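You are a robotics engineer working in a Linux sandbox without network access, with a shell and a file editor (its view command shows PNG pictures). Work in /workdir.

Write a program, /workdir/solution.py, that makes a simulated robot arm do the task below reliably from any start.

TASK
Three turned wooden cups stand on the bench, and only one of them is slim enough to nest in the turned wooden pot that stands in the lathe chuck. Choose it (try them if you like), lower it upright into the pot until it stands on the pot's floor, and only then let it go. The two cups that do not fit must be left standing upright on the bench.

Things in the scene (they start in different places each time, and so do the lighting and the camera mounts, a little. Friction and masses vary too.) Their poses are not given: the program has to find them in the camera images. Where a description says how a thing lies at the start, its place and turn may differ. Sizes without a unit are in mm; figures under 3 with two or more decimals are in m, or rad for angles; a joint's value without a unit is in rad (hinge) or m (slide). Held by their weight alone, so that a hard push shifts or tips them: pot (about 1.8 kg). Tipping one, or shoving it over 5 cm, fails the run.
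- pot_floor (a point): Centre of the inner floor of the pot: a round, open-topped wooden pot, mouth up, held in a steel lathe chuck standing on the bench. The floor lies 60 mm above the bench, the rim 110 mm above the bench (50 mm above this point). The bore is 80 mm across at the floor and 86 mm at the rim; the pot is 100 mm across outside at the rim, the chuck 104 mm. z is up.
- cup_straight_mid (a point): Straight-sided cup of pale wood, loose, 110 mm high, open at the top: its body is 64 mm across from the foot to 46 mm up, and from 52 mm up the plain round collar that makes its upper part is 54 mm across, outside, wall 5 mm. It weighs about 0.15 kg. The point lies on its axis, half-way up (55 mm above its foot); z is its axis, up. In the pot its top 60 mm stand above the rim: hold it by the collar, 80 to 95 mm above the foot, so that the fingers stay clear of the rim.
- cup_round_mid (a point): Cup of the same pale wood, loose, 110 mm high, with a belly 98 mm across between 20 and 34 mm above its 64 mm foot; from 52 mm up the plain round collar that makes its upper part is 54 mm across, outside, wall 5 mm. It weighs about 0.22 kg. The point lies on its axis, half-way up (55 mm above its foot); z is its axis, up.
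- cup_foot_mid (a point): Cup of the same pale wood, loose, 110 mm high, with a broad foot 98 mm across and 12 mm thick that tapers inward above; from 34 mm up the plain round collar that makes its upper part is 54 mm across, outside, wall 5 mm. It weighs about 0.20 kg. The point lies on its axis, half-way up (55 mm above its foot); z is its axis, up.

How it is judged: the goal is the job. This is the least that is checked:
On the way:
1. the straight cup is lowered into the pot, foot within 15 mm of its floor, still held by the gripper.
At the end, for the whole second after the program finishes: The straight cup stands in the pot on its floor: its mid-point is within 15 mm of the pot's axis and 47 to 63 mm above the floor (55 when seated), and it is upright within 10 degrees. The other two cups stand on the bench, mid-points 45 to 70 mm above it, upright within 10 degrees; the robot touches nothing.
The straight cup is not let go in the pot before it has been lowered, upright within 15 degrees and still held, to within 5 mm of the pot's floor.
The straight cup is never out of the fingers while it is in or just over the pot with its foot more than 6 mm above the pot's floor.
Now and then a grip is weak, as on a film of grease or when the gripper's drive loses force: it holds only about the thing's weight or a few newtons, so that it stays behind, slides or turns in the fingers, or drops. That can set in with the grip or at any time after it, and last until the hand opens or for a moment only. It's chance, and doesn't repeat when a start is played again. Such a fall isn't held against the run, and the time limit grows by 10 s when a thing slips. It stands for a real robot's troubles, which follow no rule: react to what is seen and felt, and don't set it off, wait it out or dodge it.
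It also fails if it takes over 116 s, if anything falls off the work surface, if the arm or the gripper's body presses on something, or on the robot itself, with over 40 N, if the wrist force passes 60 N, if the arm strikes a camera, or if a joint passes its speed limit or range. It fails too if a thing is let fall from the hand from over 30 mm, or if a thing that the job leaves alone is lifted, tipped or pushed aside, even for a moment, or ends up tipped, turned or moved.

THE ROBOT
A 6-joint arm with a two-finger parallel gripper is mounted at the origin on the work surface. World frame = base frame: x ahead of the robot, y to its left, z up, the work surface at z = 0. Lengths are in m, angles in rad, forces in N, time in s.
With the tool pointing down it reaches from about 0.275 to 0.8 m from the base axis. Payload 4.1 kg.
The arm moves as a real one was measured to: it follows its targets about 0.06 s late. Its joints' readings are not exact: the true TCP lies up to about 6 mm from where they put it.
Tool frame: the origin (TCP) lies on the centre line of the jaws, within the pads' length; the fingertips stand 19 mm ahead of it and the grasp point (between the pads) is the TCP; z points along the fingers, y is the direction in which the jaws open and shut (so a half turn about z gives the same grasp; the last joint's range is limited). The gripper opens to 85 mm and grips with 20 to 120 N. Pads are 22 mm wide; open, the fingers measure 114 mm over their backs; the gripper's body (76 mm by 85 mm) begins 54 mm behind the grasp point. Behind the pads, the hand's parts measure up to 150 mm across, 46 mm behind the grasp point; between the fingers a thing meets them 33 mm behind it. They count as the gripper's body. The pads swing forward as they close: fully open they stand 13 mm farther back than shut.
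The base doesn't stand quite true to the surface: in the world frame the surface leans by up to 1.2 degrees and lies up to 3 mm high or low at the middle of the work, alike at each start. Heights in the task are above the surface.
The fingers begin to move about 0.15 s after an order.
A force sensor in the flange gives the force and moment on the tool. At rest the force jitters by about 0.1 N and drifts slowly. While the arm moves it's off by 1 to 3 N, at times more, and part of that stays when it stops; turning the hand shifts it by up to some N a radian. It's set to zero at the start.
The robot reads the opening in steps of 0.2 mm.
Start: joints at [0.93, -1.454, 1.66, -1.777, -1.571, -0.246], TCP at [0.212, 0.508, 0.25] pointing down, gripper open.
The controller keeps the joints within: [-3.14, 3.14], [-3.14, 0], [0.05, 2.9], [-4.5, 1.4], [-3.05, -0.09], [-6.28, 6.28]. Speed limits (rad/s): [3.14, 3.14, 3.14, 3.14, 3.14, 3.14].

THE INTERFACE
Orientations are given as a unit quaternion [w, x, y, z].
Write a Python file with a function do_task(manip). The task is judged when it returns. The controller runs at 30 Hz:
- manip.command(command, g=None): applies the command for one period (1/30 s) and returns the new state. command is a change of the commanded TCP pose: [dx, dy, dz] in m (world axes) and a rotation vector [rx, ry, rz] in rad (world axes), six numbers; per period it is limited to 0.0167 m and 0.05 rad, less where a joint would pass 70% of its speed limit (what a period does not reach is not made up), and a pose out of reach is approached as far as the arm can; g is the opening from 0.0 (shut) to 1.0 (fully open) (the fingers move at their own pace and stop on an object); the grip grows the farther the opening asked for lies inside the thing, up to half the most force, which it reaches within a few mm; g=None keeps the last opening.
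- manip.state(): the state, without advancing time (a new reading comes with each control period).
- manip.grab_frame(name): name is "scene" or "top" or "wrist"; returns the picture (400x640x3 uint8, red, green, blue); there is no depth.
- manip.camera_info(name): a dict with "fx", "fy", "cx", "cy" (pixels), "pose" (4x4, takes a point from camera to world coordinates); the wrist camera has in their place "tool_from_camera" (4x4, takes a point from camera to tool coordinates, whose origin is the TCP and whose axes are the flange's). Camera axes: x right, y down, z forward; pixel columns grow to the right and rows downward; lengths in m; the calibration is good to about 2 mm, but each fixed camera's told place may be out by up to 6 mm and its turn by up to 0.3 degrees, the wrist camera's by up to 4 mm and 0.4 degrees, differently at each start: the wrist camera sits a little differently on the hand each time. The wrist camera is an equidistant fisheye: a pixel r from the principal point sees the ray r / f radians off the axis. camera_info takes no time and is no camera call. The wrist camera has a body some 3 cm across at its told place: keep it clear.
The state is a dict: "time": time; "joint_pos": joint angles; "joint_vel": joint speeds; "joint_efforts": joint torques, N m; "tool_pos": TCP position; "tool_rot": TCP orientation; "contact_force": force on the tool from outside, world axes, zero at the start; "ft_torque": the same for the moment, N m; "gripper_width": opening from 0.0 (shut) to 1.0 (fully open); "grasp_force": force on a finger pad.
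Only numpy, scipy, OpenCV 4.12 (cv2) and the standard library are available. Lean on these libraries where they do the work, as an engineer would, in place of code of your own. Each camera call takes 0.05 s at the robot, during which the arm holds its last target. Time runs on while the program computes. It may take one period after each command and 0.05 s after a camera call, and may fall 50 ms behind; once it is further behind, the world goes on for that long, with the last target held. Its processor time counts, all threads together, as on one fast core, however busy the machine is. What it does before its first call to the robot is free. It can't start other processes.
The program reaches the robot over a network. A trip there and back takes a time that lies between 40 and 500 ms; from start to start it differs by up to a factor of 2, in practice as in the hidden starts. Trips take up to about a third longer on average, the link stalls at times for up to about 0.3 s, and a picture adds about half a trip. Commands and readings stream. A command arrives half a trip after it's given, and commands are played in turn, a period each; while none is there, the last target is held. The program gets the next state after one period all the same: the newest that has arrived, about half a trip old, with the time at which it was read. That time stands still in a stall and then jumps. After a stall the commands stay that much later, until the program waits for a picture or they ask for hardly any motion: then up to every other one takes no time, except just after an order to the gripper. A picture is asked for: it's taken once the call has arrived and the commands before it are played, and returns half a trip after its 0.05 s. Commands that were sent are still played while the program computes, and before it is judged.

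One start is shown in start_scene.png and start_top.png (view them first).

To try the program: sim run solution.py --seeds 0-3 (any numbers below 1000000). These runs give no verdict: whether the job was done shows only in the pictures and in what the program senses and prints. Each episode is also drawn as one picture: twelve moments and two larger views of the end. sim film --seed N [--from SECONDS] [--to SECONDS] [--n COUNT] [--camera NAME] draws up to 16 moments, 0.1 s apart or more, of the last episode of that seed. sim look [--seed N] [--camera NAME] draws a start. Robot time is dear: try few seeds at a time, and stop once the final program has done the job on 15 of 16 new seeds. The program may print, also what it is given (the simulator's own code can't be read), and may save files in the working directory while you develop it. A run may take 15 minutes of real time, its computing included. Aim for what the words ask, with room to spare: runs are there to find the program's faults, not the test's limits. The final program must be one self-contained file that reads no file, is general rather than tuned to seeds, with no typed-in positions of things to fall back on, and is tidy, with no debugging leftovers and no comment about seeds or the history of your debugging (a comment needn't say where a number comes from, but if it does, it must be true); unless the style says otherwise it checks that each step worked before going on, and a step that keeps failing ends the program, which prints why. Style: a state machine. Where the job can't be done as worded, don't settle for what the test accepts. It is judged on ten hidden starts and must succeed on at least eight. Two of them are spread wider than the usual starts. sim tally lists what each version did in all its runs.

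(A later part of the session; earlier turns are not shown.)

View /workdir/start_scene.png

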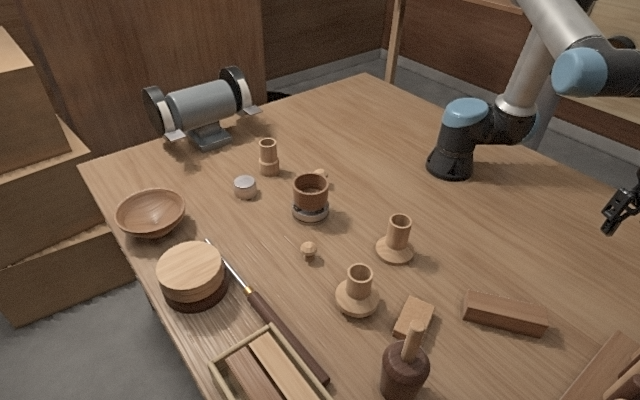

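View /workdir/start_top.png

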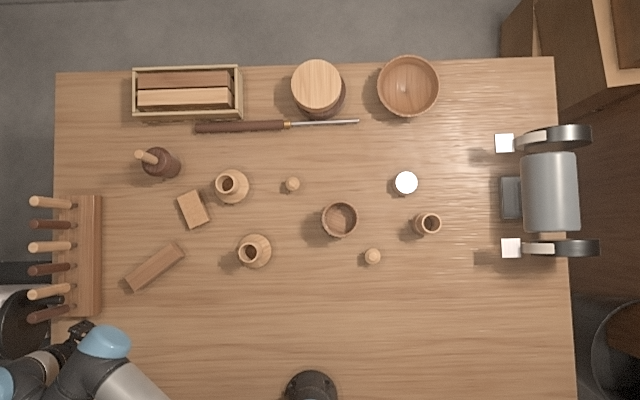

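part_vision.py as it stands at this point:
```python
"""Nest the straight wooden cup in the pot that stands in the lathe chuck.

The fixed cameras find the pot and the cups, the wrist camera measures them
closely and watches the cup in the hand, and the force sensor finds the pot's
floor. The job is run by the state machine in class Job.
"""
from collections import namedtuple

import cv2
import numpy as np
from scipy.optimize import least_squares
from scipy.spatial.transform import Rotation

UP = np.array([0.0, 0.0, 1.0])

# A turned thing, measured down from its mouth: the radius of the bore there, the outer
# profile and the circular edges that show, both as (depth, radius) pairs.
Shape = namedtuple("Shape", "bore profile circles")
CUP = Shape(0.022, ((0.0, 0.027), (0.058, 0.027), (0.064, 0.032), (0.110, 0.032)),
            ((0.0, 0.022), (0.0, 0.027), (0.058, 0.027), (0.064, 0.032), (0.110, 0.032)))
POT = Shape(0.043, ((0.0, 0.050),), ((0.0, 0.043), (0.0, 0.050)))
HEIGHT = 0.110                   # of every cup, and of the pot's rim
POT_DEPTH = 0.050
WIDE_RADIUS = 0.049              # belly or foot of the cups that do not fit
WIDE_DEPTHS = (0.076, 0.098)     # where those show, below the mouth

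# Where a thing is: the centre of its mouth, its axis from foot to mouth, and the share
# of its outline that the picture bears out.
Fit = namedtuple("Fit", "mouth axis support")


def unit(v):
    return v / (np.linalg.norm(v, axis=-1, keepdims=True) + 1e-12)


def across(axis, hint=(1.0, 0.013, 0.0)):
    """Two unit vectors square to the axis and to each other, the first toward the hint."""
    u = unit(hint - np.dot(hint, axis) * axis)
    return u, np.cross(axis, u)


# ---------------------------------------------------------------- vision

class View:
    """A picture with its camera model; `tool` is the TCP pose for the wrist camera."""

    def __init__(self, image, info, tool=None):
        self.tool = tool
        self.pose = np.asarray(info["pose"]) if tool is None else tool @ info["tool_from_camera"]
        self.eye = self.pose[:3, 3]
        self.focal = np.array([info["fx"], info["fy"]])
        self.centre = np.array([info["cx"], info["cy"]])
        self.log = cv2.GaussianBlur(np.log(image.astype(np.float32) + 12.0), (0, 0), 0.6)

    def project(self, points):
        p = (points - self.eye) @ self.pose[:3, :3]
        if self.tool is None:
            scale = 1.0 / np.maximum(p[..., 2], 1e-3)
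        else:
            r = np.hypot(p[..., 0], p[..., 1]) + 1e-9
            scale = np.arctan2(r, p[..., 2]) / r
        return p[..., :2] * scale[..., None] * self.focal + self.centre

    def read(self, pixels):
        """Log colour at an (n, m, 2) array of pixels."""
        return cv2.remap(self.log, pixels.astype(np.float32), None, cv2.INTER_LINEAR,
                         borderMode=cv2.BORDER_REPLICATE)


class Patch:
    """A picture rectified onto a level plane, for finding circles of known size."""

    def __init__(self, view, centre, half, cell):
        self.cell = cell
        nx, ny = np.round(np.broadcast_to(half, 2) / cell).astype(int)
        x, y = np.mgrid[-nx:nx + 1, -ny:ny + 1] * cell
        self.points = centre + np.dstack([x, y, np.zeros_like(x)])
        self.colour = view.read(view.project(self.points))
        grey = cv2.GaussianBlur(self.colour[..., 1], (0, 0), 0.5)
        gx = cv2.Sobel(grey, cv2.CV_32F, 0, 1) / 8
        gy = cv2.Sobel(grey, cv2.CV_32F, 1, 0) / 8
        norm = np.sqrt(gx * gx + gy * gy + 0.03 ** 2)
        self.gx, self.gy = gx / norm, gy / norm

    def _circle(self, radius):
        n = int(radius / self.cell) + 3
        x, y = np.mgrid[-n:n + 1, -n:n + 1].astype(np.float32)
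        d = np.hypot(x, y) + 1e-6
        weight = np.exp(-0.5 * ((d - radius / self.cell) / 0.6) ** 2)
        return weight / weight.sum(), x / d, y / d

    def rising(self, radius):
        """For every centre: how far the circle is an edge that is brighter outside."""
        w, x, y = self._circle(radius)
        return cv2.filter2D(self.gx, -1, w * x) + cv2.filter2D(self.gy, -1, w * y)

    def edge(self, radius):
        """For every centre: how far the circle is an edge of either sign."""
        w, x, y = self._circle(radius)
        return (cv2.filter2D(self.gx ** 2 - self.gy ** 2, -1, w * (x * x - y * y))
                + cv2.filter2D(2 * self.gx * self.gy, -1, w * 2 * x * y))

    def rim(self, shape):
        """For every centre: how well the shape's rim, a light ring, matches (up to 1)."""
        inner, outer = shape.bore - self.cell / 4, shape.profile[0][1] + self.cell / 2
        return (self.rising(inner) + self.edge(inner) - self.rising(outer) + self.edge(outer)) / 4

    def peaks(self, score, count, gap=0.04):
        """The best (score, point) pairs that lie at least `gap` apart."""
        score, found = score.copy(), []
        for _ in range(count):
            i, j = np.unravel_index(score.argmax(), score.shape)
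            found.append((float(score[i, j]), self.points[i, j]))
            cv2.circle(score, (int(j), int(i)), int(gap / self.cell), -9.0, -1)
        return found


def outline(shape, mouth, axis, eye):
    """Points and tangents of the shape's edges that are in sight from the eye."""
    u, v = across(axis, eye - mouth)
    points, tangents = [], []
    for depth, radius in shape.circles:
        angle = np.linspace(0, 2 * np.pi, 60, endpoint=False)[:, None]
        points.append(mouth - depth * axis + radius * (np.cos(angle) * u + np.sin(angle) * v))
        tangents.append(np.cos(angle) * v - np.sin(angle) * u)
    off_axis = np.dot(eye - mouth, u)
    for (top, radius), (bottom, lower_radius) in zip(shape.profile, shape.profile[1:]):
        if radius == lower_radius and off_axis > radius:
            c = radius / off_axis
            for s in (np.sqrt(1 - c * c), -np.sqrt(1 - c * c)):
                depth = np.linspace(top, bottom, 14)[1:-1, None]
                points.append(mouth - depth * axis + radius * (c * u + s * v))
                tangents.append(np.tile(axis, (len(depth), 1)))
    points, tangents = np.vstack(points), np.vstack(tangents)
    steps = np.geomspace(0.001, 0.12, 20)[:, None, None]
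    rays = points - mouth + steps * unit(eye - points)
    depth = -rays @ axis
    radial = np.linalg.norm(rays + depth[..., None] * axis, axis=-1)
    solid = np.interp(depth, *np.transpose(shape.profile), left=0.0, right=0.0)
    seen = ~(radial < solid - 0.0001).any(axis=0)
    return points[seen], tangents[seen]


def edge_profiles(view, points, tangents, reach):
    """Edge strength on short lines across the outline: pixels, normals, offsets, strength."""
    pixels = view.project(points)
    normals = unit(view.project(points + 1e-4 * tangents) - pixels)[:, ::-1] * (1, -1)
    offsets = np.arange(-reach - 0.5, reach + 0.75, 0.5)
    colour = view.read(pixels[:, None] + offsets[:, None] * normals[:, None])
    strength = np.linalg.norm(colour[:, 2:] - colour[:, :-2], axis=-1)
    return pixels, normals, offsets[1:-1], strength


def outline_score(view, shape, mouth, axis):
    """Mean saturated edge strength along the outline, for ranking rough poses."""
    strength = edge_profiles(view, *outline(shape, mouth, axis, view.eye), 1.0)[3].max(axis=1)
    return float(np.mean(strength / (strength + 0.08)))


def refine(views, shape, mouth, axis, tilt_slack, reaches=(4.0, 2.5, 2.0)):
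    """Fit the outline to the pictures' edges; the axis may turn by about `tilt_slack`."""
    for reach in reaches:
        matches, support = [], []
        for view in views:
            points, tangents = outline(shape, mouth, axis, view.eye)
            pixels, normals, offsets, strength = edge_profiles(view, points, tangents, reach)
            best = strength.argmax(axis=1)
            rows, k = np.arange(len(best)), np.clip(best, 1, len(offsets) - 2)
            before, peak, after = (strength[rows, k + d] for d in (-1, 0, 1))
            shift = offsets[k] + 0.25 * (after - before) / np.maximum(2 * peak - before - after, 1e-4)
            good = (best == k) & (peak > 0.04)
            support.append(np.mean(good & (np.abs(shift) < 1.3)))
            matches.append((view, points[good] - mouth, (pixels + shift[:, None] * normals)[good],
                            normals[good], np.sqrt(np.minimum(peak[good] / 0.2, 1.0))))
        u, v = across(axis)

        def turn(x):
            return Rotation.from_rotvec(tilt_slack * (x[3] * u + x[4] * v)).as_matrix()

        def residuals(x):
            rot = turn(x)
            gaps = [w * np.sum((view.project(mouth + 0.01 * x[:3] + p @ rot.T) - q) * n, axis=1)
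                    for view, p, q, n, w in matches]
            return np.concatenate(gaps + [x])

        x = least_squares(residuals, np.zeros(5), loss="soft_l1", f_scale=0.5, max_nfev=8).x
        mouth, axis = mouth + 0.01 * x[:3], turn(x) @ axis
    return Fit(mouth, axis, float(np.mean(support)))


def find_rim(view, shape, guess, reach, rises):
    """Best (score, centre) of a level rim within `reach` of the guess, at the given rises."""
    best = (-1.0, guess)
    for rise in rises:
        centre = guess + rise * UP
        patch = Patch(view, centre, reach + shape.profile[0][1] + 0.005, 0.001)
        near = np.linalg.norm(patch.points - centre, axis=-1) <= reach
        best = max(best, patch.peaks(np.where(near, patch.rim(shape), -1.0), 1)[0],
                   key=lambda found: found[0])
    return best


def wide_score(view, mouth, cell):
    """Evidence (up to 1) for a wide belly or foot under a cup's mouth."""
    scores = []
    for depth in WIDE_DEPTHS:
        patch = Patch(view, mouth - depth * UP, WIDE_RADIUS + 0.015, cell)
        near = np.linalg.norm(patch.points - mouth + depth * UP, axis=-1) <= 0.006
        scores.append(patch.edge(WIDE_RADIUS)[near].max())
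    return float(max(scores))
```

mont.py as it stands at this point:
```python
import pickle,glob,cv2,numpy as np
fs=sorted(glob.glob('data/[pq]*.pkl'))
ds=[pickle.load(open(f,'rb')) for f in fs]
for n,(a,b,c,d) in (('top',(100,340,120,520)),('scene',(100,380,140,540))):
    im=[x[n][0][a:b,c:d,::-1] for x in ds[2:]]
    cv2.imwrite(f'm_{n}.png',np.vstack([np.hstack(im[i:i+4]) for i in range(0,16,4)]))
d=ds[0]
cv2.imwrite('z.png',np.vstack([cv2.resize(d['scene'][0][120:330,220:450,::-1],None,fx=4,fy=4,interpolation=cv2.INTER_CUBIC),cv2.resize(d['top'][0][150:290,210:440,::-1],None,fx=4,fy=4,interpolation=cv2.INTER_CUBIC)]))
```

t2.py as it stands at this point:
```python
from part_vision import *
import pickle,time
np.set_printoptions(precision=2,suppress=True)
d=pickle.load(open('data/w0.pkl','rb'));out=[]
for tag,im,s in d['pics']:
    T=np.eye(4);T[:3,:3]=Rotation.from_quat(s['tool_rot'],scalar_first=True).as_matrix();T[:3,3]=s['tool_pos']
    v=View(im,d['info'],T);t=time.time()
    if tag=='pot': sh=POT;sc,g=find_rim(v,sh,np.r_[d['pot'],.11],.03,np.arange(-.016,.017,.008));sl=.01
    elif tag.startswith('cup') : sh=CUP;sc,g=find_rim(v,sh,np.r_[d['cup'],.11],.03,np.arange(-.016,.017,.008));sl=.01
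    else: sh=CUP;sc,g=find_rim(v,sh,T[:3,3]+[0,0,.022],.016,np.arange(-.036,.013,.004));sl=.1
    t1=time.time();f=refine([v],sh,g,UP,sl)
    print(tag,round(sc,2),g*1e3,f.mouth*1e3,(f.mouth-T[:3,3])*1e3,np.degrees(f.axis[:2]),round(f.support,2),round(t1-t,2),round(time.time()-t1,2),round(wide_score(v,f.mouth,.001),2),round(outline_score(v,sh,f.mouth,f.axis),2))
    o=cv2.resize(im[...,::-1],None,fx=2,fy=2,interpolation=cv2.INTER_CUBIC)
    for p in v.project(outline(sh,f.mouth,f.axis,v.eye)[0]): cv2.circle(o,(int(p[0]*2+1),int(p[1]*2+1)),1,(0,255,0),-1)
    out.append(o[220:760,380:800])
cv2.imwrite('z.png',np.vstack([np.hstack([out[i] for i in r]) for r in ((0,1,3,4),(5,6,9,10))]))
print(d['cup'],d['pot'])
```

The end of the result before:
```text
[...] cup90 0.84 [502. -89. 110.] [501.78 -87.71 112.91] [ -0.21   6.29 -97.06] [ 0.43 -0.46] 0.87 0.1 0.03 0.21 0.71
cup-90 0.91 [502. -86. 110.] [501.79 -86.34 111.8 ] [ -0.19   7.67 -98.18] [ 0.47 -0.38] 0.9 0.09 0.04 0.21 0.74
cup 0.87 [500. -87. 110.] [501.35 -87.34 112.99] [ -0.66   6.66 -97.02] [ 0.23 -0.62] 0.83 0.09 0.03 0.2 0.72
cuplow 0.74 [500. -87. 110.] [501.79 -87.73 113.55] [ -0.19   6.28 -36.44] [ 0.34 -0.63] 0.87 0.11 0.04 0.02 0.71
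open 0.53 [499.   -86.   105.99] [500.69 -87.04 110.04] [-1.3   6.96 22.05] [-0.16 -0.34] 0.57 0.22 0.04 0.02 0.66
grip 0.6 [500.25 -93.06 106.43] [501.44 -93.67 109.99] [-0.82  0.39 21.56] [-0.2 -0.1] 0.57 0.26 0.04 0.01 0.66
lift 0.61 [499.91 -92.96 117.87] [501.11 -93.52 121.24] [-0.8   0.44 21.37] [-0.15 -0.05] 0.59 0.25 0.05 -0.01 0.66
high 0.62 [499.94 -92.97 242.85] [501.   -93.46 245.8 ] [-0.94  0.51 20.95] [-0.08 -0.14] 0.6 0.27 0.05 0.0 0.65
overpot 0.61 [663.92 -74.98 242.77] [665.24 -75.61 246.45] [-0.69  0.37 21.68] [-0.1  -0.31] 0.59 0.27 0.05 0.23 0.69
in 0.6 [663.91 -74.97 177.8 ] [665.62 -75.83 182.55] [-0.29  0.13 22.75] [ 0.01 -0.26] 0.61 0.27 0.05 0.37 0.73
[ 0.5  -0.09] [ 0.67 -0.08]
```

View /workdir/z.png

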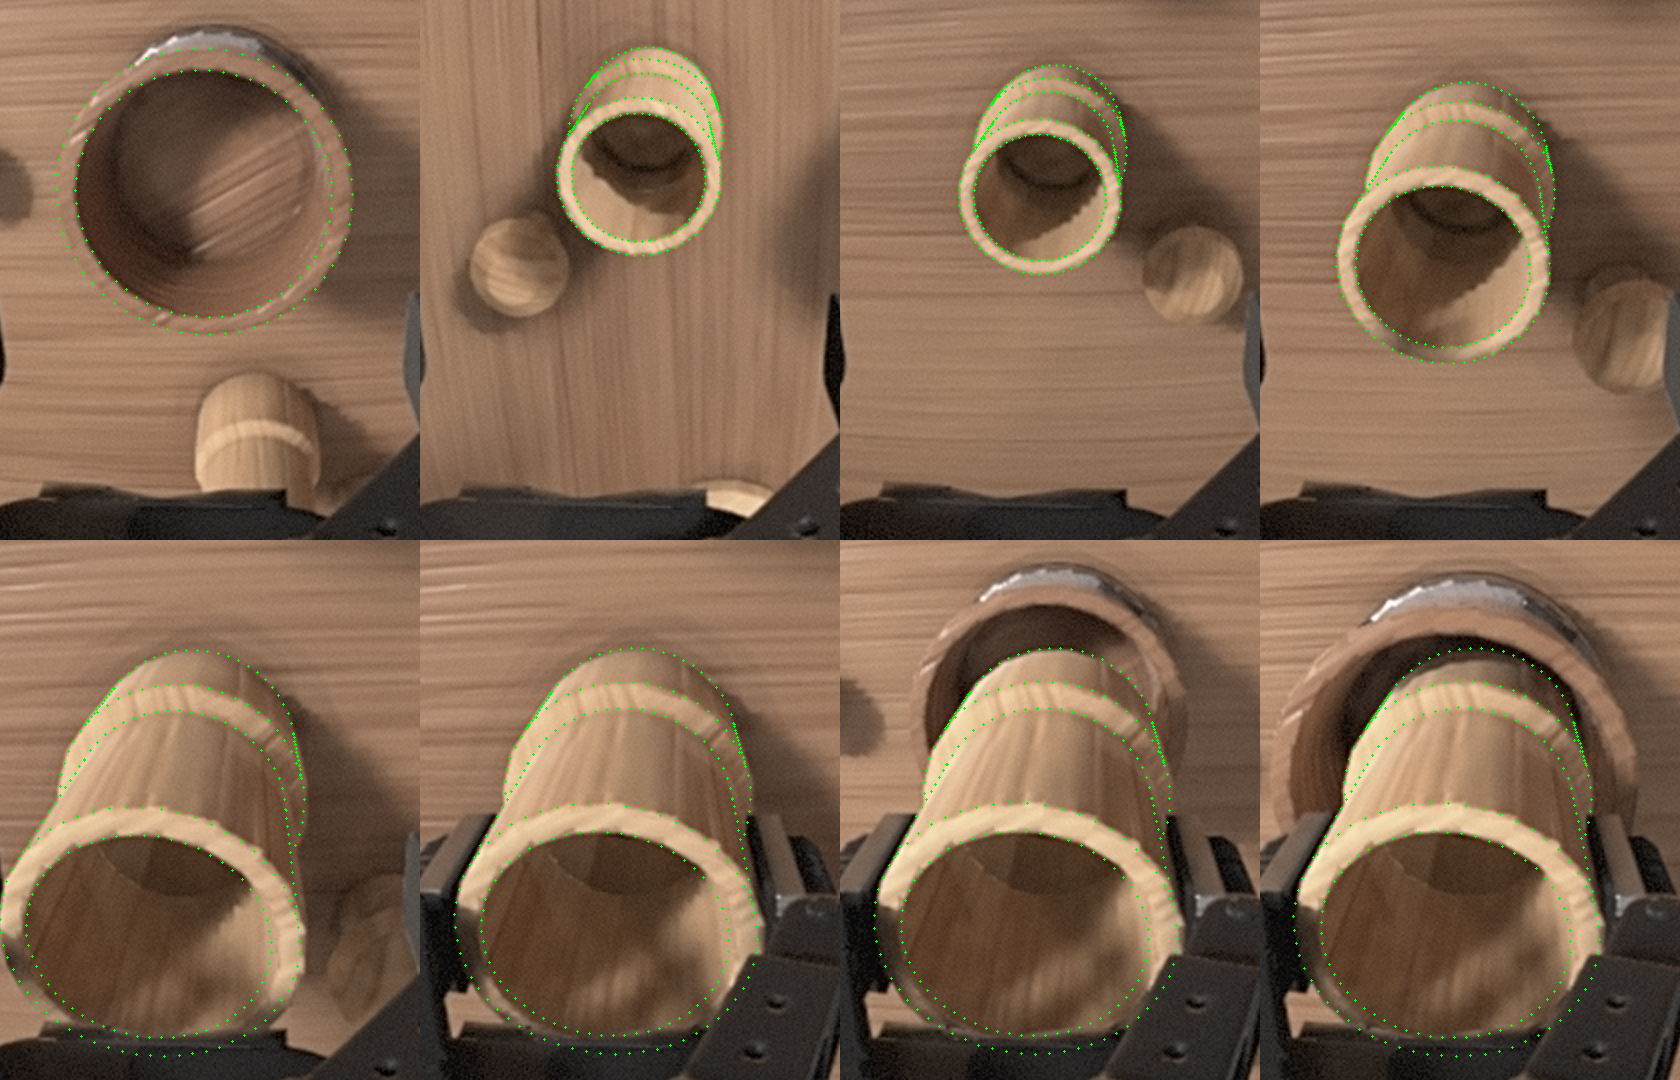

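```bash
cd /workdir; python3 - <<'E'
s=open('part_vision.py').read()
s=s.replace("""        inner, outer = shape.bore - self.cell / 4, shape.profile[0][1] + self.cell / 2
""","""        blur = self.cell - 0.001
        inner, outer = shape.bore - blur / 2, shape.profile[0][1] + blur
""").replace("reaches=(4.0, 2.5, 2.0)","reaches=(4.0, 3.0, 2.5, 2.0)")
s+='''

def survey(top, scene):
    """Mouths of the pot and the three cups, slimmest cup first; None if any is in doubt."""
    patches = [Patch(view, np.array([0.52, 0.0, HEIGHT]), (0.33, 0.52), 0.002) for view in (top, scene)]
    slack = cv2.getStructuringElement(cv2.MORPH_ELLIPSE, (15, 15))

    def best(shape, count):
        score = patches[0].rim(shape) + cv2.dilate(patches[1].rim(shape), slack)
        return patches[0].peaks(score / 2, count)

    pots, cups = best(POT, 3), best(CUP, 5)
    return pots, cups
'''
open('part_vision.py','w').write(s)
E
python3 t2.py
cat > t3.py <<'E'
from part_vision import *
import pickle,glob,time
np.set_printoptions(precision=3,suppress=True)
for fn in sorted(glob.glob('data/[pq]*.pkl')):
    d=pickle.load(open(fn,'rb')); t=time.time()
    V=[View(*d[n]) for n in('top','scene')]
    pp,pc=survey(*V)
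    print(fn[5:],np.array([s for s,p in pp]),pp[0][1][:2],np.array([s for s,p in pc]),np.array([wide_score(V[0],p,.002) for s,p in pc[:3]]),np.array([wide_score(V[1],p,.002) for s,p in pc[:3]]),np.array([p[:2] for s,p in pc[:3]]).ravel())
d=pickle.load(open('data/q4412209.pkl','rb'))
cv2.imwrite('z.png',cv2.resize(np.vstack([d['top'][0],d['scene'][0]])[...,::-1],None,fx=2,fy=2,interpolation=cv2.INTER_CUBIC))
E
python3 t3.py
```

View /workdir/z.png

```text
pot 0.54 [665. -70. 110.] [665.15 -70.22 113.1 ] [ -0.85   5.77 -96.88] [1.14 0.25] 0.79 0.21 0.04 0.39 0.66
cup90 0.86 [502. -88. 110.] [501.78 -87.71 112.92] [ -0.21   6.29 -97.06] [ 0.42 -0.46] 0.86 0.11 0.05 0.21 0.71
cup-90 0.93 [502. -86. 110.] [501.79 -86.35 111.82] [ -0.2    7.66 -98.17] [ 0.46 -0.39] 0.9 0.11 0.04 0.21 0.74
cup 0.89 [500. -87. 110.] [501.35 -87.34 112.99] [ -0.66   6.66 -97.02] [ 0.23 -0.62] 0.83 0.11 0.03 0.2 0.72
cuplow 0.77 [500. -87. 110.] [501.77 -87.74 113.51] [ -0.21   6.27 -36.48] [ 0.34 -0.65] 0.86 0.09 0.05 0.02 0.71
open 0.55 [503.   -88.   113.99] [502.36 -88.1  114.07] [ 0.36  5.9  26.08] [ 0.48 -0.6 ] 0.74 0.2 0.04 0.01 0.69
grip 0.6 [500.25 -93.06 106.43] [502.21 -94.09 111.86] [-0.04 -0.03 23.43] [ 0.22 -0.3 ] 0.63 0.19 0.04 0.01 0.69
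lift 0.61 [499.91 -92.96 117.87] [501.8  -93.93 123.04] [-0.12  0.03 23.18] [ 0.21 -0.27] 0.66 0.21 0.05 0.0 0.68
high 0.62 [499.94 -92.97 242.85] [501.74 -93.91 247.81] [-0.2   0.06 22.97] [ 0.25 -0.38] 0.65 0.19 0.04 0.01 0.67
overpot 0.63 [663.92 -74.98 242.77] [666.01 -76.15 248.42] [ 0.09 -0.17 23.65] [ 0.23 -0.58] 0.68 0.2 0.04 0.22 0.71
in 0.62 [663.91 -74.97 177.8 ] [666.15 -76.16 183.87] [ 0.25 -0.2  24.07] [ 0.24 -0.47] 0.69 0.17 0.04 0.36 0.73
[ 0.5  -0.09] [ 0.67 -0.08]
p0.pkl [0.653 0.225 0.203] [ 0.354 -0.328] [0.87  0.854 0.742 0.298 0.294] [0.876 0.097 0.919] [0.372 0.042 0.177] [ 0.66   0.112  0.486 -0.128  0.57  -0.242]
p1.pkl [0.613 0.258 0.23 ] [ 0.582 -0.206] [0.799 0.665 0.658 0.32  0.253] [0.863 0.26  0.885] [0.585 0.041 0.544] [ 0.57   0.126  0.558 -0.392  0.416  0.082]
q4392346.pkl [0.605 0.288 0.238] [0.558 0.034] [0.861 0.798 0.692 0.264 0.262] [0.739 0.116 0.887] [0.711 0.112 0.532] [ 0.676  0.184  0.578 -0.116  0.452 -0.152]
q4412209.pkl [0.741 0.219 0.209] [0.424 0.034] [0.828 0.608 0.493 0.331 0.294] [0.224 0.762 0.838] [0.138 0.067 0.337] [ 0.608  0.202  0.604 -0.146  0.43  -0.254]
q4499778.pkl [0.627 0.248 0.247] [ 0.45  -0.008] [0.864 0.782 0.753 0.318 0.283] [0.19  0.781 0.84 ] [0.076 0.494 0.677] [ 0.704 -0.05   0.378 -0.342  0.502  0.148]
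q4507729.pkl [0.758 0.252 0.247] [ 0.632 -0.162] [0.872 0.869 0.758 0.329 0.282] [0.259 0.777 0.908] [0.13  0.673 0.154] [ 0.57   0.118  0.622  0.232  0.554 -0.298]
q4521598.pkl [0.58  0.241 0.204] [ 0.664 -0.206] [0.812 0.798 0.583 0.281 0.25 ] [0.837 0.095 0.778] [0.577 0.107 0.508] [ 0.652  0.248  0.53  -0.006  0.376 -0.36 ]
q4544544.pkl [0.723 0.254 0.223] [ 0.432 -0.1  ] [0.86  0.797 0.795 0.304 0.275] [0.244 0.826 0.918] [0.041 0.399 0.436] [ 0.666 -0.094  0.438 -0.328  0.64   0.044]
q4583098.pkl [0.626 0.302 0.238] [0.616 0.136] [0.86  0.789 0.716 0.283 0.272] [0.073 0.791 0.861] [0.113 0.539 0.518] [ 0.572 -0.03   0.408  0.118  0.582 -0.234]
q4587179.pkl [0.742 0.22  0.207] [0.598 0.094] [0.803 0.773 0.676 0.289 0.26 ] [0.825 0.069 0.857] [0.267 0.051 0.189] [ 0.688 -0.154  0.548 -0.056  0.374 -0.348]
q4626726.pkl [0.587 0.28  0.218] [0.48  0.104] [0.805 0.801 0.763 0.282 0.272] [0.639 0.688 0.089] [0.363 0.564 0.091] [ 0.674 -0.086  0.62   0.198  0.522 -0.122]
q4658342.pkl [0.662 0.295 0.224] [ 0.604 -0.05 ] [0.807 0.774 0.731 0.317 0.265] [0.787 0.202 0.877] [0.526 0.078 0.417] [ 0.516  0.266  0.36  -0.274  0.474 -0.086]
q4691466.pkl [0.637 0.248 0.182] [ 0.412 -0.326] [0.793 0.761 0.745 0.275 0.238] [0.807 0.731 0.238] [0.531 0.421 0.059] [ 0.598  0.09   0.426  0.014  0.682 -0.192]
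q4711269.pkl [0.664 0.238 0.218] [ 0.38  -0.218] [0.838 0.782 0.746 0.292 0.279] [0.126 0.811 0.703] [0.078 0.386 0.494] [ 0.578  0.022  0.57   0.16   0.566 -0.238]
q4785399.pkl [0.574 0.271 0.212] [ 0.462 -0.128] [0.827 0.825 0.792 0.271 0.255] [0.658 0.824 0.226] [0.664 0.476 0.085] [ 0.586  0.288  0.594  0.148  0.596 -0.214]
q4812056.pkl [0.603 0.231 0.223] [ 0.666 -0.076] [0.834 0.814 0.664 0.283 0.278] [0.092 0.822 0.839] [0.137 0.592 0.572] [ 0.502 -0.094  0.548  0.284  0.538 -0.362]
q4835946.pkl [0.552 0.264 0.222] [ 0.452 -0.238] [0.801 0.797 0.724 0.25  0.245] [0.852 0.172 0.74 ] [0.606 0.06  0.303] [ 0.698 -0.024  0.55   0.098  0.442  0.008]
q4841383.pkl [0.604 0.233 0.215] [ 0.6   -0.102] [0.812 0.798 0.789 0.301 0.258] [0.629 0.212 0.719] [0.521 0.02  0.589] [ 0.614  0.29   0.488 -0.288  0.578  0.032]
```

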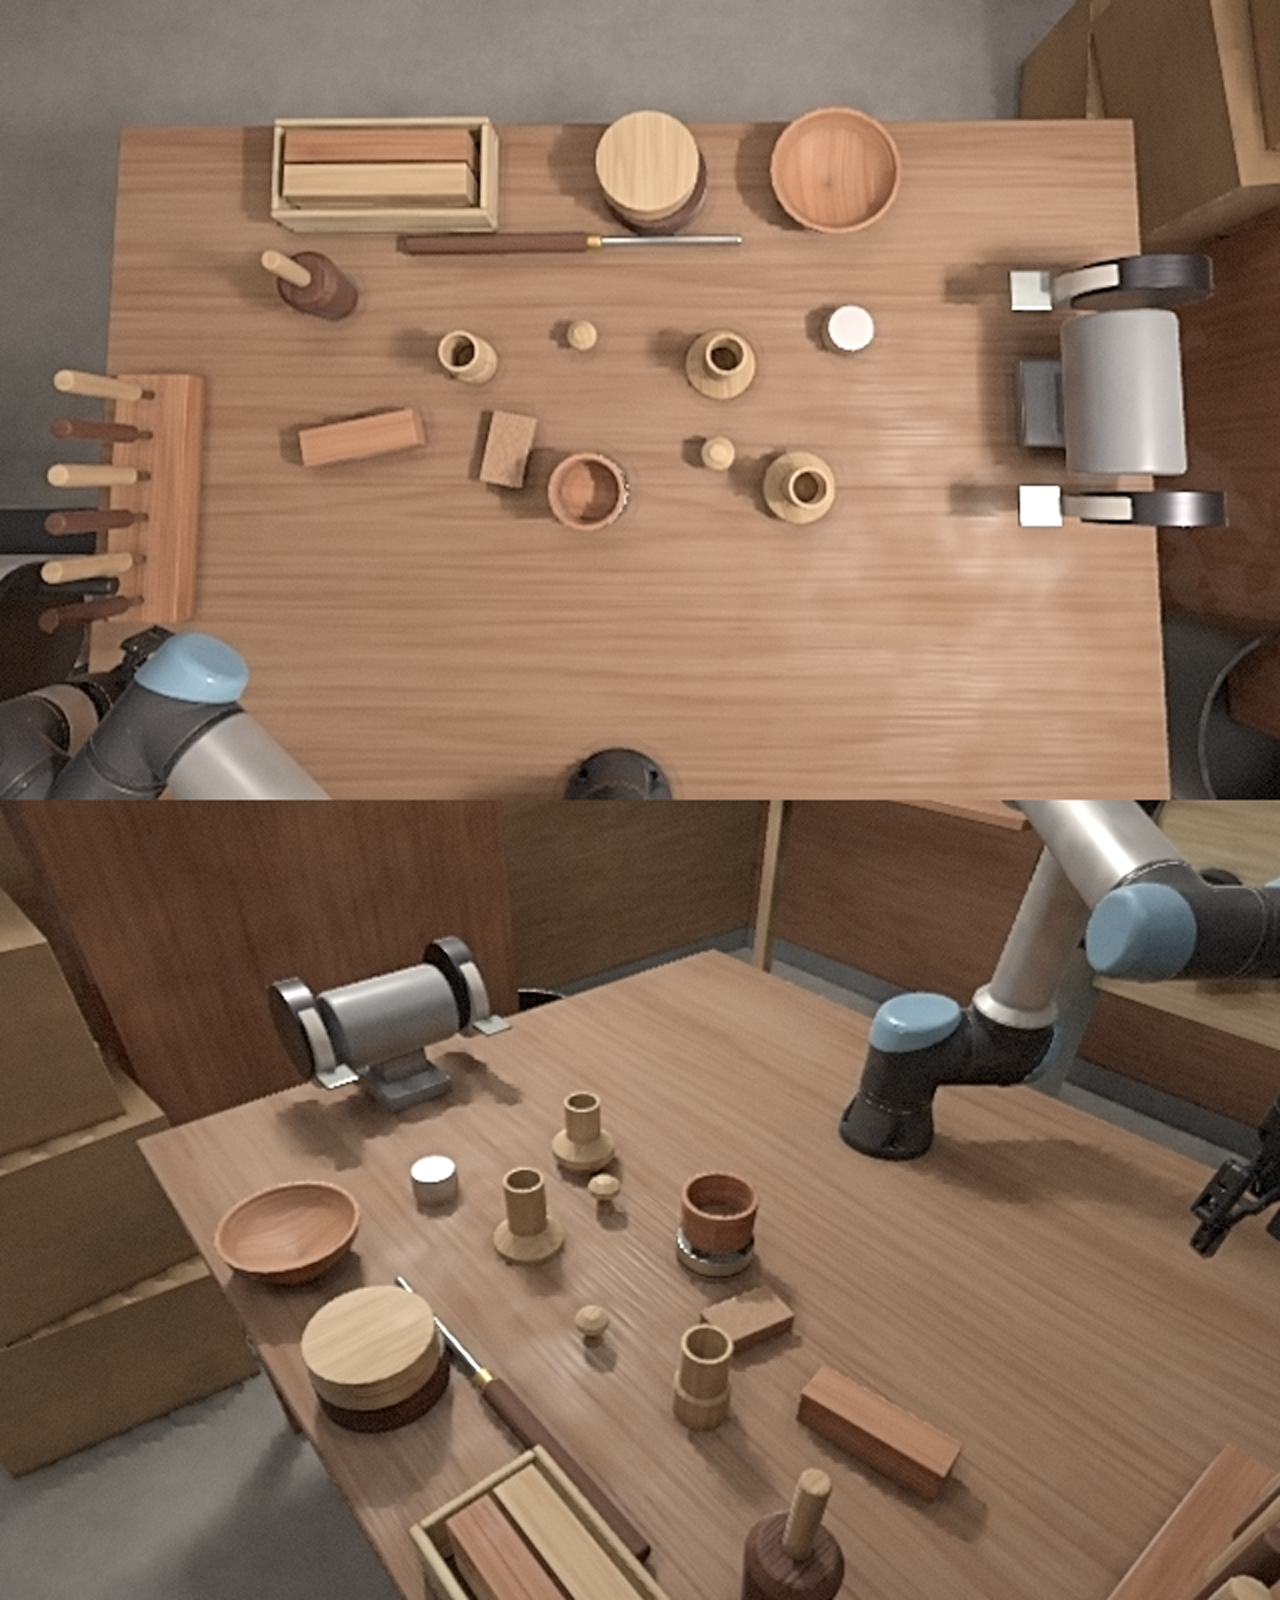

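```bash
cd /workdir; python3 - <<'E'
s=open('part_vision.py').read()
s=s.replace("""(0, 0), 0.6)

    def project""","""(0, 0), 0.6)
        self.last_row = image.shape[0] - 1
        if tool is not None:
            self.last_row = self.project(tool[:3, 3] - PALM * tool[:3, 2])[1]

    def project""")
s=s.replace("""POT_DEPTH = 0.050
""","""POT_DEPTH = 0.050
PALM = 0.033                     # behind the TCP; it hides the bottom of the wrist picture
""")
s=s.replace("""        self.colour = view.read(view.project(self.points))
""","""        pixels = view.project(self.points)
        self.colour = view.read(pixels)
""").replace("""        self.gx, self.gy = gx / norm, gy / norm
""","""        norm[pixels[..., 1] > view.last_row] = np.inf
        self.gx, self.gy = gx / norm, gy / norm
""")
s=s.replace("""def outline(shape, mouth, axis, eye):
    \"\"\"Points and tangents of the shape's edges that are in sight from the eye.\"\"\"
""","""def outline(view, shape, mouth, axis):
    \"\"\"Points and tangents of the shape's edges that the camera can see.\"\"\"
    eye = view.eye
""").replace("outline(shape, mouth, axis, view.eye)","outline(view, shape, mouth, axis)")
s=s.replace("""    return points[seen], tangents[seen]""","""    seen &= view.project(points)[:, 1] <= view.last_row
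    return points[seen], tangents[seen]""").replace("max_nfev=8","max_nfev=15")
open('part_vision.py','w').write(s)
E
sed -i 's/outline(sh,f.mouth,f.axis,v.eye)/outline(v,sh,f.mouth,f.axis)/' t2.py; python3 t2.py
python3 - <<'E'
import pickle,numpy as np
d=pickle.load(open('/workdir/data/q4412209.pkl','rb'))
def tri(a,b):
    A=0;B=0
    for n,p in(('top',a),('scene',b)):
        i=d[n][1];r=i['pose'][:3,:3]@[(p[0]-i['cx'])/i['fx'],(p[1]-i['cy'])/i['fy'],1];r/=np.linalg.norm(r);M=np.eye(3)-np.outer(r,r);A=A+M;B=B+M@i['pose'][:3,3]
    return np.linalg.solve(A,B).round(3)
print('mallet',tri((135,129.5),(406.5,339)),'knob',tri((358,226),(302,191)),'tin',tri((425,164),(217,185)),'blank',tri((323,81),(185,271)),'cup',tri((231,176),(353,273)))
E
```

```text
pot 0.54 [665. -70. 110.] [665.15 -70.22 113.1 ] [ -0.85   5.77 -96.88] [1.14 0.25] 0.79 0.17 0.05 0.39 0.66
cup90 0.86 [502. -88. 110.] [501.78 -87.71 112.92] [ -0.21   6.29 -97.06] [ 0.42 -0.46] 0.86 0.1 0.04 0.21 0.71
cup-90 0.93 [502. -86. 110.] [501.79 -86.35 111.82] [ -0.2    7.66 -98.17] [ 0.46 -0.39] 0.9 0.09 0.04 0.21 0.74
cup 0.89 [500. -87. 110.] [501.35 -87.34 112.99] [ -0.66   6.66 -97.02] [ 0.23 -0.62] 0.83 0.09 0.04 0.2 0.72
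cuplow 0.77 [500. -87. 110.] [501.77 -87.74 113.51] [ -0.21   6.27 -36.48] [ 0.34 -0.65] 0.86 0.1 0.05 0.02 0.71
open 0.49 [501.   -87.   109.99] [502.45 -88.18 114.35] [ 0.45  5.82 26.36] [ 0.53 -0.65] 0.81 0.18 0.04 0.01 0.7
grip 0.49 [500.25 -93.06 106.43] [502.95 -94.61 113.9 ] [ 0.69 -0.55 25.48] [ 0.57 -0.55] 0.78 0.2 0.05 -0.0 0.71
lift 0.49 [499.91 -92.96 117.87] [502.61 -94.49 125.26] [ 0.69 -0.53 25.39] [ 0.62 -0.58] 0.77 0.19 0.07 -0.01 0.71
high 0.48 [499.94 -92.97 242.85] [502.72 -94.49 250.43] [ 0.78 -0.52 25.58] [ 0.69 -0.67] 0.81 0.26 0.06 0.01 0.71
overpot 0.49 [663.92 -74.98 242.77] [666.64 -76.52 250.11] [ 0.71 -0.54 25.33] [ 0.45 -0.71] 0.85 0.27 0.06 0.22 0.73
in 0.5 [663.91 -74.97 177.8 ] [666.71 -76.5  185.41] [ 0.8  -0.53 25.61] [ 0.49 -0.63] 0.82 0.19 0.04 0.31 0.76
[ 0.5  -0.09] [ 0.67 -0.08]
mallet [0.707 0.414 0.206] knob [ 0.475 -0.14   0.032] tin [ 0.649 -0.331  0.02 ] blank [ 0.878 -0.044  0.062] cup [0.608 0.204 0.088]
```

```bash
cd /workdir; python3 - <<'E'
s=open('part_vision.py').read()
a=s.index('def find_rim'); b=s.index('def wide_score')
s=s[:a]+'''def measure(view, shape, guess, reach, rises, axes=(UP,), tilt_slack=0.02):
    """Fit a thing whose mouth is within `reach` of the guess, raised by one of `rises`."""
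    rough = []
    for rise in rises:
        centre = guess + rise * UP
        patch = Patch(view, centre, reach + shape.profile[0][1] + 0.005, 0.001)
        near = np.linalg.norm(patch.points - centre, axis=-1) <= reach
        mouth = patch.peaks(np.where(near, patch.rim(shape), -1.0), 1)[0][1]
        rough += [(outline_score(view, shape, mouth, axis), mouth, axis) for axis in axes]
    rough.sort(key=lambda pose: -pose[0])
    fits = [refine([view], shape, mouth, axis, tilt_slack) for _, mouth, axis in rough[:3]]
    return max(fits, key=lambda fit: fit.support)


'''+s[b:s.index('def survey')]+'''def find_mouths(top, scene, shape, count, rise=0.0):
    """The likeliest (score, mouth) pairs of upright things, from the two fixed cameras."""
    centre = np.array([*BENCH_CENTRE, HEIGHT + rise])
    patches = [Patch(view, centre, BENCH_HALF, 0.002) for view in (top, scene)]
    slack = cv2.getStructuringElement(cv2.MORPH_ELLIPSE, (15, 15))
    score = patches[0].rim(shape) + cv2.dilate(patches[1].rim(shape), slack)
    return patches[0].peaks(score / 2, count)
'''
s=s.replace("""
# Where a thing is""","""BENCH_CENTRE, BENCH_HALF = (0.50, 0.0), (0.34, 0.54)    # the area that is searched

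# Where a thing is""")
open('part_vision.py','w').write(s)
E
cat > part_ctl.py <<'E'


# ---------------------------------------------------------------- robot

RATE = 30.0
FULL_OPENING = 0.085
SQUEEZE = 0.047                  # opening asked for on the collar: enough for the full grip


class StepFailed(Exception):
    """A step did not work; `then` is the state to go on with, or None to give up."""

    def __init__(self, why, then=None):
        super().__init__(why)
        self.then = then


def pointing_down(yaw):
    return Rotation.from_euler("xz", [np.pi, yaw])


class Arm:
    """Motion on top of the streaming interface; `pos` and `rot` are the commanded pose."""

    def __init__(self, manip):
        self.manip = manip
        self.state = manip.state()
        self.wrist = manip.camera_info("wrist")
        self.wrist["tool_from_camera"] = np.array(self.wrist["tool_from_camera"])
        self.adopt_reading()

    @property
    def read_pos(self):
        return np.array(self.state["tool_pos"])

    @property
    def read_rot(self):
        return Rotation.from_quat(self.state["tool_rot"], scalar_first=True)

    @property
    def force(self):
        return np.array(self.state["contact_force"])

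    @property
    def opening(self):
        return self.state["gripper_width"] * FULL_OPENING

    def adopt_reading(self):
        self.pos, self.rot = self.read_pos, self.read_rot

    def step(self, shift=(0.0, 0.0, 0.0), turn=(0.0, 0.0, 0.0), opening=None):
        g = None if opening is None else opening / FULL_OPENING
        self.state = self.manip.command(np.r_[shift, turn], g)
        self.pos = self.pos + shift
        self.rot = Rotation.from_rotvec(turn) * self.rot

    def wait_for(self, condition, seconds):
        """Hold still until the condition has held for a few readings; False on a timeout."""
        held = 0
        for _ in range(int(seconds * RATE)):
            self.step()
            held = held + 1 if condition() else 0
            if held >= 3:
                return True
        return False

    def at_rest(self):
        return np.abs(self.state["joint_vel"]).max() < 0.015

    def arrived(self):
        return (self.at_rest() and np.linalg.norm(self.read_pos - self.pos) < 0.0012
                and (self.read_rot * self.rot.inv()).magnitude() < 0.01)

    def glide(self, pos, rot=None, speed=0.3, stop=None):
        """Send a smooth straight move without waiting for it; False if `stop` cut it short."""
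        shift = pos - self.pos
        turn = np.zeros(3) if rot is None else (rot * self.rot.inv()).as_rotvec()
        length, angle = np.linalg.norm(shift), np.linalg.norm(turn)
        seconds = max(np.pi / 2 * max(length / speed, angle / 1.3), 2.2 * np.sqrt(length), 0.2)
        progress = (1 - np.cos(np.linspace(0, np.pi, int(seconds * RATE) + 2))) / 2
        for part in np.diff(progress):
            self.step(part * shift, part * turn)
            if stop is not None and stop():
                return False
        return True

    def move(self, pos, rot=None, speed=0.3, stop=None):
        """Move and wait until the arm is there; False if `stop` cut it short."""
        rot = self.rot if rot is None else rot
        for _ in range(2):
            if not self.glide(pos, rot, speed, stop):
                return False
            if self.wait_for(self.arrived, 2.5):
                return True
            self.adopt_reading()
        raise StepFailed(f"the arm does not get to {np.round(pos, 3)}")

    def feel_down(self, expected, beyond):
        """Lower until something bears the load, about `expected` further down.

        The arm is stiff and the readings are late, so the target is never let run
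        more than a millimetre or two ahead of the last reading: that bounds the force.
        """
        start, free = self.pos[2], self.force
        sag = self.read_pos[2] - start
        while True:
            gone = start - self.pos[2]
            if np.linalg.norm(self.force - free) > 5.0 or gone > expected + beyond - 1e-6:
                self.wait_for(lambda: False, 0.8)
                load = self.force - free
                if np.linalg.norm(load) > 4.0:
                    self.move(self.pos + UP * max(load[2] - 3.0, 0.0) / 16e3)
                    return load
                if gone > expected + beyond - 1e-6:
                    return load
                free = self.force
            allowed = 0.002 if gone < expected - 0.003 else 0.0011
            ahead = self.read_pos[2] - sag - self.pos[2]
            self.step(-UP * np.clip(allowed - ahead, 0.0, 0.0003))

    def open(self):
        self.step(opening=FULL_OPENING)
        if not self.wait_for(lambda: self.opening > FULL_OPENING - 0.003, 4.0):
            raise StepFailed("the gripper does not open")

    def close(self):
        self.step(opening=SQUEEZE)
        self.wait_for(lambda: self.opening < 0.058, 3.0)
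        self.wait_for(self.grips_firmly, 1.0)
        self.wait_for(lambda: False, 0.2)

    def holds(self):
        return SQUEEZE + 0.003 < self.opening < 0.070

    def grips_firmly(self):
        return self.holds() and self.state["grasp_force"] > 25.0

    def look(self, camera="wrist"):
        image = self.manip.grab_frame(camera)
        self.state = self.manip.state()
        if camera != "wrist":
            return View(image, self.manip.camera_info(camera))
        tool = np.eye(4)
        tool[:3, :3], tool[:3, 3] = self.read_rot.as_matrix(), self.read_pos
        return View(image, self.wrist, tool)


# ---------------------------------------------------------------- the job

GRIP_DEPTH = 0.023               # of the TCP below the cup's mouth
VIEW_RISE = 0.100                # of the TCP above a mouth that is measured
TRAVEL_HEIGHT = 0.26             # of the empty hand
CARRY_CLEARANCE = 0.025          # of the cup's foot above the rims
GOOD_SUPPORT = 0.5
MAX_FAILURES = 4                 # of any one state


def tilt(axis):
    return np.degrees(np.arccos(np.clip(axis[2], -1.0, 1.0)))


def foot(cup):
    return cup.mouth - HEIGHT * cup.axis


def apart(a, b):
    return float(np.linalg.norm((a - b)[:2]))


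class Job:
    """The state machine: each state is a method that returns the next one, or None when done."""

    def __init__(self, manip):
        self.arm = Arm(manip)

    def run(self):
        state, failures = self.survey, {}
        while state is not None:
            name = state.__name__
            print(f"{self.arm.state['time']:5.1f} s  {name}")
            try:
                state = state()
            except StepFailed as failure:
                print(f"{name} failed: {failure}")
                failures[name] = failures.get(name, 0) + 1
                if failure.then is None or failures[name] >= MAX_FAILURES:
                    print("giving up")
                    return
                state = failure.then
        print("done: the straight cup stands in the pot")

    def hand_yaw(self, point):
        """The turn of the hand that keeps the open fingers clear of the other tall things."""
        def merit(yaw):
            jaws = point + np.linspace(-0.07, 0.07, 15)[:, None] * pointing_down(yaw).apply([0, 1, 0])
            room = min(np.linalg.norm((jaws - p)[:, :2], axis=1).min() - r for p, r in tall)
            return min(room, 0.055) + 0.005 * np.cos(yaw - inward)

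        tall = [(p, 0.03) for p in self.others] + [(self.pot, 0.05)]
        inward = np.arctan2(BENCH_CENTRE[1] - point[1], BENCH_CENTRE[0] - point[0])
        return max(np.radians(np.arange(-165, 180, 15)), key=merit)

    def hover(self, mouth, yaw):
        """Bring the empty hand over a mouth, to where the wrist camera sees it well."""
        arm, goal = self.arm, mouth + VIEW_RISE * UP
        if apart(arm.pos, goal) > 0.05:
            arm.glide(np.r_[arm.pos[:2], max(arm.pos[2], goal[2])])
            arm.glide(np.r_[goal[:2], max(arm.pos[2], goal[2])], pointing_down(yaw), 0.35)
        arm.move(goal, pointing_down(yaw))

    def view_of(self, shape, mouth, yaw):
        self.hover(mouth, yaw)
        view = self.arm.look()
        return view, measure(view, shape, mouth, 0.03, np.arange(-0.015, 0.016, 0.006))

    def see_held_cup(self):
        """Measure the cup in the hand and note where it sits there."""
        view = self.arm.look()
        rot, tcp = view.tool[:3, :3], view.tool[:3, 3]
        cup = refine([view], CUP, tcp + rot @ self.held.mouth, rot @ self.held.axis, 0.1)
        if cup.support < 0.7:
            axes = [rot @ [np.sin(a), 0.0, -np.cos(a)] for a in np.radians(np.arange(-15, 16, 5))]
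            found = measure(view, CUP, tcp, 0.016, np.arange(-0.016, 0.035, 0.004), axes, 0.1)
            cup = max(cup, found, key=lambda fit: fit.support)
        print("   held", np.round((cup.mouth - tcp) @ rot * 1e3, 1), round(tilt(cup.axis), 1), round(cup.support, 2), self.arm.state["grasp_force"])
        if cup.support < GOOD_SUPPORT or not self.arm.holds():
            raise StepFailed("the cup is not in the fingers", self.search)
        self.held = Fit((cup.mouth - tcp) @ rot, cup.axis @ rot, cup.support)
        return cup

    def survey(self):
        top, scene = self.arm.look("top"), self.arm.look("scene")
        pot_score, self.pot = find_mouths(top, scene, POT, 1)[0]
        cups = [mouth for score, mouth in find_mouths(top, scene, CUP, 3) if score > 0.35]
        cups.sort(key=lambda mouth: wide_score(top, mouth, 0.002))
        if pot_score < 0.35 or not cups:
            raise StepFailed("the pot or the cups are not in sight", self.survey)
        self.cup, self.others = cups[0], cups[1:]
        return self.choose_cup

    def choose_cup(self):
        self.yaw = self.hand_yaw(self.cup)
        sideways = min((self.yaw - np.pi / 2, self.yaw + np.pi / 2), key=abs)
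        seen = []
        for yaw in (sideways, self.yaw):
            view, cup = self.view_of(CUP, self.cup, yaw)
            wide = wide_score(view, cup.mouth, 0.001)
            print("   cup", np.round(cup.mouth * 1e3, 1), round(cup.support, 2), round(wide, 2))
            if cup.support < GOOD_SUPPORT or wide > 0.45:
                self.cup, *self.others = *self.others, self.cup
                raise StepFailed("this is not the straight cup", self.choose_cup)
            seen.append((view.tool[:2, :2], cup.mouth))
        (rot_a, mouth_a), (rot_b, mouth_b) = seen
        error = np.linalg.solve(rot_a - rot_b, (mouth_a - mouth_b)[:2])
        print("   cam error", error * 1e3)
        self.arm.wrist["tool_from_camera"][:2, 3] -= error
        self.cup = mouth_b - np.r_[rot_b @ error, 0.0]
        return self.measure_pot

    def measure_pot(self):
        _, pot = self.view_of(POT, self.pot, self.yaw)
        print("   pot", np.round(pot.mouth * 1e3, 1), round(pot.support, 2))
        if pot.support < GOOD_SUPPORT:
            raise StepFailed("the pot's rim is not clear", self.measure_pot)
        self.pot = pot.mouth
        return self.grasp

    def grasp(self):
        arm = self.arm
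        _, cup = self.view_of(CUP, self.cup, self.yaw)
        print("   cup", np.round(cup.mouth * 1e3, 1), round(cup.support, 2))
        if cup.support < GOOD_SUPPORT:
            raise StepFailed("the cup is not where it was", self.search)
        self.cup = cup.mouth
        arm.move(cup.mouth - GRIP_DEPTH * UP, speed=0.12)
        arm.close()
        if not arm.grips_firmly():
            arm.open()
            raise StepFailed("no firm grip on the collar", self.grasp)
        self.held = Fit(np.array([0.0, 0.0, -GRIP_DEPTH]), -UP, 1.0)
        return self.lift

    def lift(self):
        self.arm.move(self.arm.pos + 0.012 * UP)
        cup = self.see_held_cup()
        if cup.mouth[2] - self.cup[2] < 0.008:
            self.arm.open()
            raise StepFailed("the cup stays behind", self.grasp)
        return self.carry

    def carry(self):
        arm = self.arm
        rise = self.pot[2] + CARRY_CLEARANCE + HEIGHT - GRIP_DEPTH
        arm.move(np.r_[arm.pos[:2], rise])
        self.see_held_cup()
        arm.move(np.r_[self.pot[:2], rise])
        return self.enter

    def enter(self):
        arm = self.arm
        cup = self.see_held_cup()
        arm.move(arm.pos + (self.pot - foot(cup)) * (1, 1, 0))
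        arm.move(arm.pos + UP * (self.pot[2] - 0.018 - foot(cup)[2]), speed=0.08)
        return self.seat

    def seat(self):
        cup = self.see_held_cup()
        expected = foot(cup)[2] - (self.pot[2] - POT_DEPTH)
        z = self.arm.pos[2]
        load = self.arm.feel_down(expected, 0.006)
        print("   load", load, expected, z - self.arm.pos[2])
        cup = self.see_held_cup()
        print("   seat", (foot(cup) - self.pot) * 1e3)
        return self.release

    def release(self):
        self.arm.open()
        _, cup = self.view_of(CUP, self.pot + (HEIGHT - POT_DEPTH) * UP, self.yaw)
        print("   end", (foot(cup) - self.pot) * 1e3, cup.support)

    def search(self):
        self.arm.wait_for(lambda: False, 2.0)
        raise StepFailed("lost")


def do_task(manip):
    Job(manip).run()
E
cat > wrap.py <<'E'


_task = do_task
def do_task(manip):
    import pickle, traceback
    log, pics = [], []
    class P:
        def command(s, c, g=None):
            st = manip.command(c, g); log.append((np.array(c), g, st)); return st
        def state(s): return manip.state()
        def camera_info(s, n): return manip.camera_info(n)
        def grab_frame(s, n):
            im = manip.grab_frame(n); pics.append((n, im, manip.state())); return im
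    info = {n: manip.camera_info(n) for n in ('top', 'scene', 'wrist')}
    k = int(info['top']['pose'][0, 3] * 1e7); print('key', k)
    np.set_printoptions(precision=2, suppress=True)
    try: _task(P())
    except Exception: print(traceback.format_exc())
    pickle.dump(dict(log=log, pics=pics, info=info), open(f'data/r{k}.pkl', 'wb'))
E
cat part_vision.py part_ctl.py wrap.py > dev.py; time sim run dev.py --seeds 0-3
```

```text
seed 0: ran (41.52 s, 0.74 s of it while the program computed)
  peaks (forces smoothed over 0.04 s; joint_speed as a share of its limit): {'wrist_N': 11.36, 'joint_speed': 0.41}
  printed:
    key 4550537
      0.0 s  survey
      1.0 s  choose_cup
       cup [ 558.  -390.2  107.7] 0.86 0.18
       cup [ 562.8 -391.7  107.7] 0.78 0.18
       cam error [-3.52  0.76]
     10.4 s  measure_pot
       pot [ 585.2 -203.8  111.9] 0.82
     12.8 s  grasp
       cup [ 561.2 -388.7  107.6] 0.8
     18.8 s  lift
       held [  0.4   1.  -25.5] 0.7 0.86 62.84603353589773
     20.2 s  carry
       held [  0.3   1.  -25.4] 0.7 0.82 62.83886220306158
     23.6 s  enter
       held [  0.3   1.  -25.3] 0.9 0.81 62.83598592504859
     26.2 s  seat
       held [  0.4   1.  -25.5] 0.9 0.84 62.83909823745489
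       load [-2.7   1.63 12.61] 0.03218177714476944 0.032714434566138956
       held [  0.3   1.  -25.2] 1.1 0.74 63.22190349921584
       seat [  0.22   0.66 -50.25]
     37.2 s  release
       end [ -0.93   0.78 -51.2 ] 0.8167330677290837
    done: the straight cup stands in the pot
seed 1: ran (37.36 s, 0.74 s of it while the program computed)
  peaks (forces smoothed over 0.04 s; joint_speed as a share of its limit): {'wrist_N': 14.62, 'joint_speed': 0.41}
  printed:
    key 4543361
      0.0 s  survey
      0.8 s  choose_cup
       cup [ 486.4 -129.6  109.6] 0.87 0.17
       cup [ 486.7 -135.2  109.8] 0.86 0.19
       cam error [-2.91 -2.68]
      8.8 s  measure_pot
       pot [ 358.5 -333.3  110.6] 0.83
     11.2 s  grasp
       cup [ 489.3 -132.2  110.1] 0.86
     16.8 s  lift
       held [  0.6   0.2 -25. ] 0.4 0.8 62.78484161244705
     18.1 s  carry
       held [  0.4   0.1 -24.7] 0.4 0.76 62.81388793839142
     21.6 s  enter
       held [  0.6   0.2 -25. ] 0.3 0.79 62.793973297812045
     24.0 s  seat
       held [  0.6   0.1 -24.7] 0.4 0.78 62.79441312421113
       load [-1.97  2.81 15.74] 0.03168186400690019 0.03169029275903293
       held [  0.8   0.2 -25. ] 0.2 0.75 63.05367626482621
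       seat [  0.09  -0.41 -49.41]
     33.2 s  release
       end [ -0.55   0.4  -51.65] 0.8804780876494024
    done: the straight cup stands in the pot
seed 2: ran (35.43 s, 0.67 s of it while the program computed)
  peaks (forces smoothed over 0.04 s; joint_speed as a share of its limit): {'wrist_N': 8.2, 'joint_speed': 0.41}
  printed:
    key 4521598
      0.0 s  survey
      0.8 s  choose_cup
       cup [526.8  -8.2 109.3] 0.86 0.15
       cup [531.   -3.7 109.7] 0.9 0.2
       cam error [-4.14  1.23]
      8.2 s  measure_pot
       pot [ 661.3 -202.5  109.9] 0.76
     10.5 s  grasp
       cup [526.8  -3.8 109.6] 0.91
     16.0 s  lift
       held [  0.7  -0.3 -26.4] 0.3 0.81 62.98943929374218
     17.2 s  carry
       held [  0.8  -0.3 -26.8] 0.4 0.81 62.99174074083567
     20.7 s  enter
       held [  0.9  -0.3 -27. ] 0.4 0.76 62.988718058913946
     23.1 s  seat
       held [  0.6  -0.3 -26.2] 0.6 0.81 62.99623355269432
       load [-2.33  0.56  9.32] 0.03127844194570452 0.03046434981401991
       held [  0.6  -0.3 -26.2] 0.6 0.74 63.66233579814434
       seat [ -0.04  -0.04 -48.55]
     31.4 s  release
       end [ -0.63   0.84 -51.22] 0.8446215139442231
    done: the straight cup stands in the pot
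seed 3: ran (34.61 s, 0.78 s of it while the program computed)
  peaks (forces smoothed over 0.04 s; joint_speed as a share of its limit): {'wrist_N': 9.38, 'joint_speed': 0.41}
  printed:
    key 4812056
      0.0 s  survey
      0.8 s  choose_cup
       cup [501.5 -87.7 113.1] 0.87 0.19
       cup [502.1 -87.6 112.7] 0.83 0.24
       cam error [-0.41  0.2 ]
      8.5 s  measure_pot
       pot [665.3 -70.  113.3] 0.84
     10.7 s  grasp
       cup [501.8 -87.3 112.8] 0.86
     15.9 s  lift
       held [  0.7   0.8 -25.3] 0.4 0.82 63.089595660567284
     17.1 s  carry
       held [  0.5   0.8 -24.8] 0.5 0.78 63.125109896063805
     20.2 s  enter
       held [  0.5   0.7 -24.8] 0.4 0.81 63.133457601070404
     22.4 s  seat
       held [  0.7   0.8 -25.1] 0.6 0.8 63.13428819179535
       load [-2.67  0.79 10.75] 0.032317980845203986 0.031016673857030413
       held [  0.6   0.8 -25. ] 0.5 0.81 63.60904388129711
       seat [  0.     0.   -48.25]
     30.5 s  release
       end [ -0.99   0.74 -49.75] 0.8605577689243028
    done: the straight cup stands in the pot
seed 0 drawn, picture: /workdir/pics/film_23_0.png
seed 1 drawn, picture: /workdir/pics/film_23_1.png
seed 2 drawn, picture: /workdir/pics/film_23_2.png
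seed 3 drawn, picture: /workdir/pics/film_23_3.png
4 run

real	1m23.221s
user	0m0.037s
sys	0m0.031s
```

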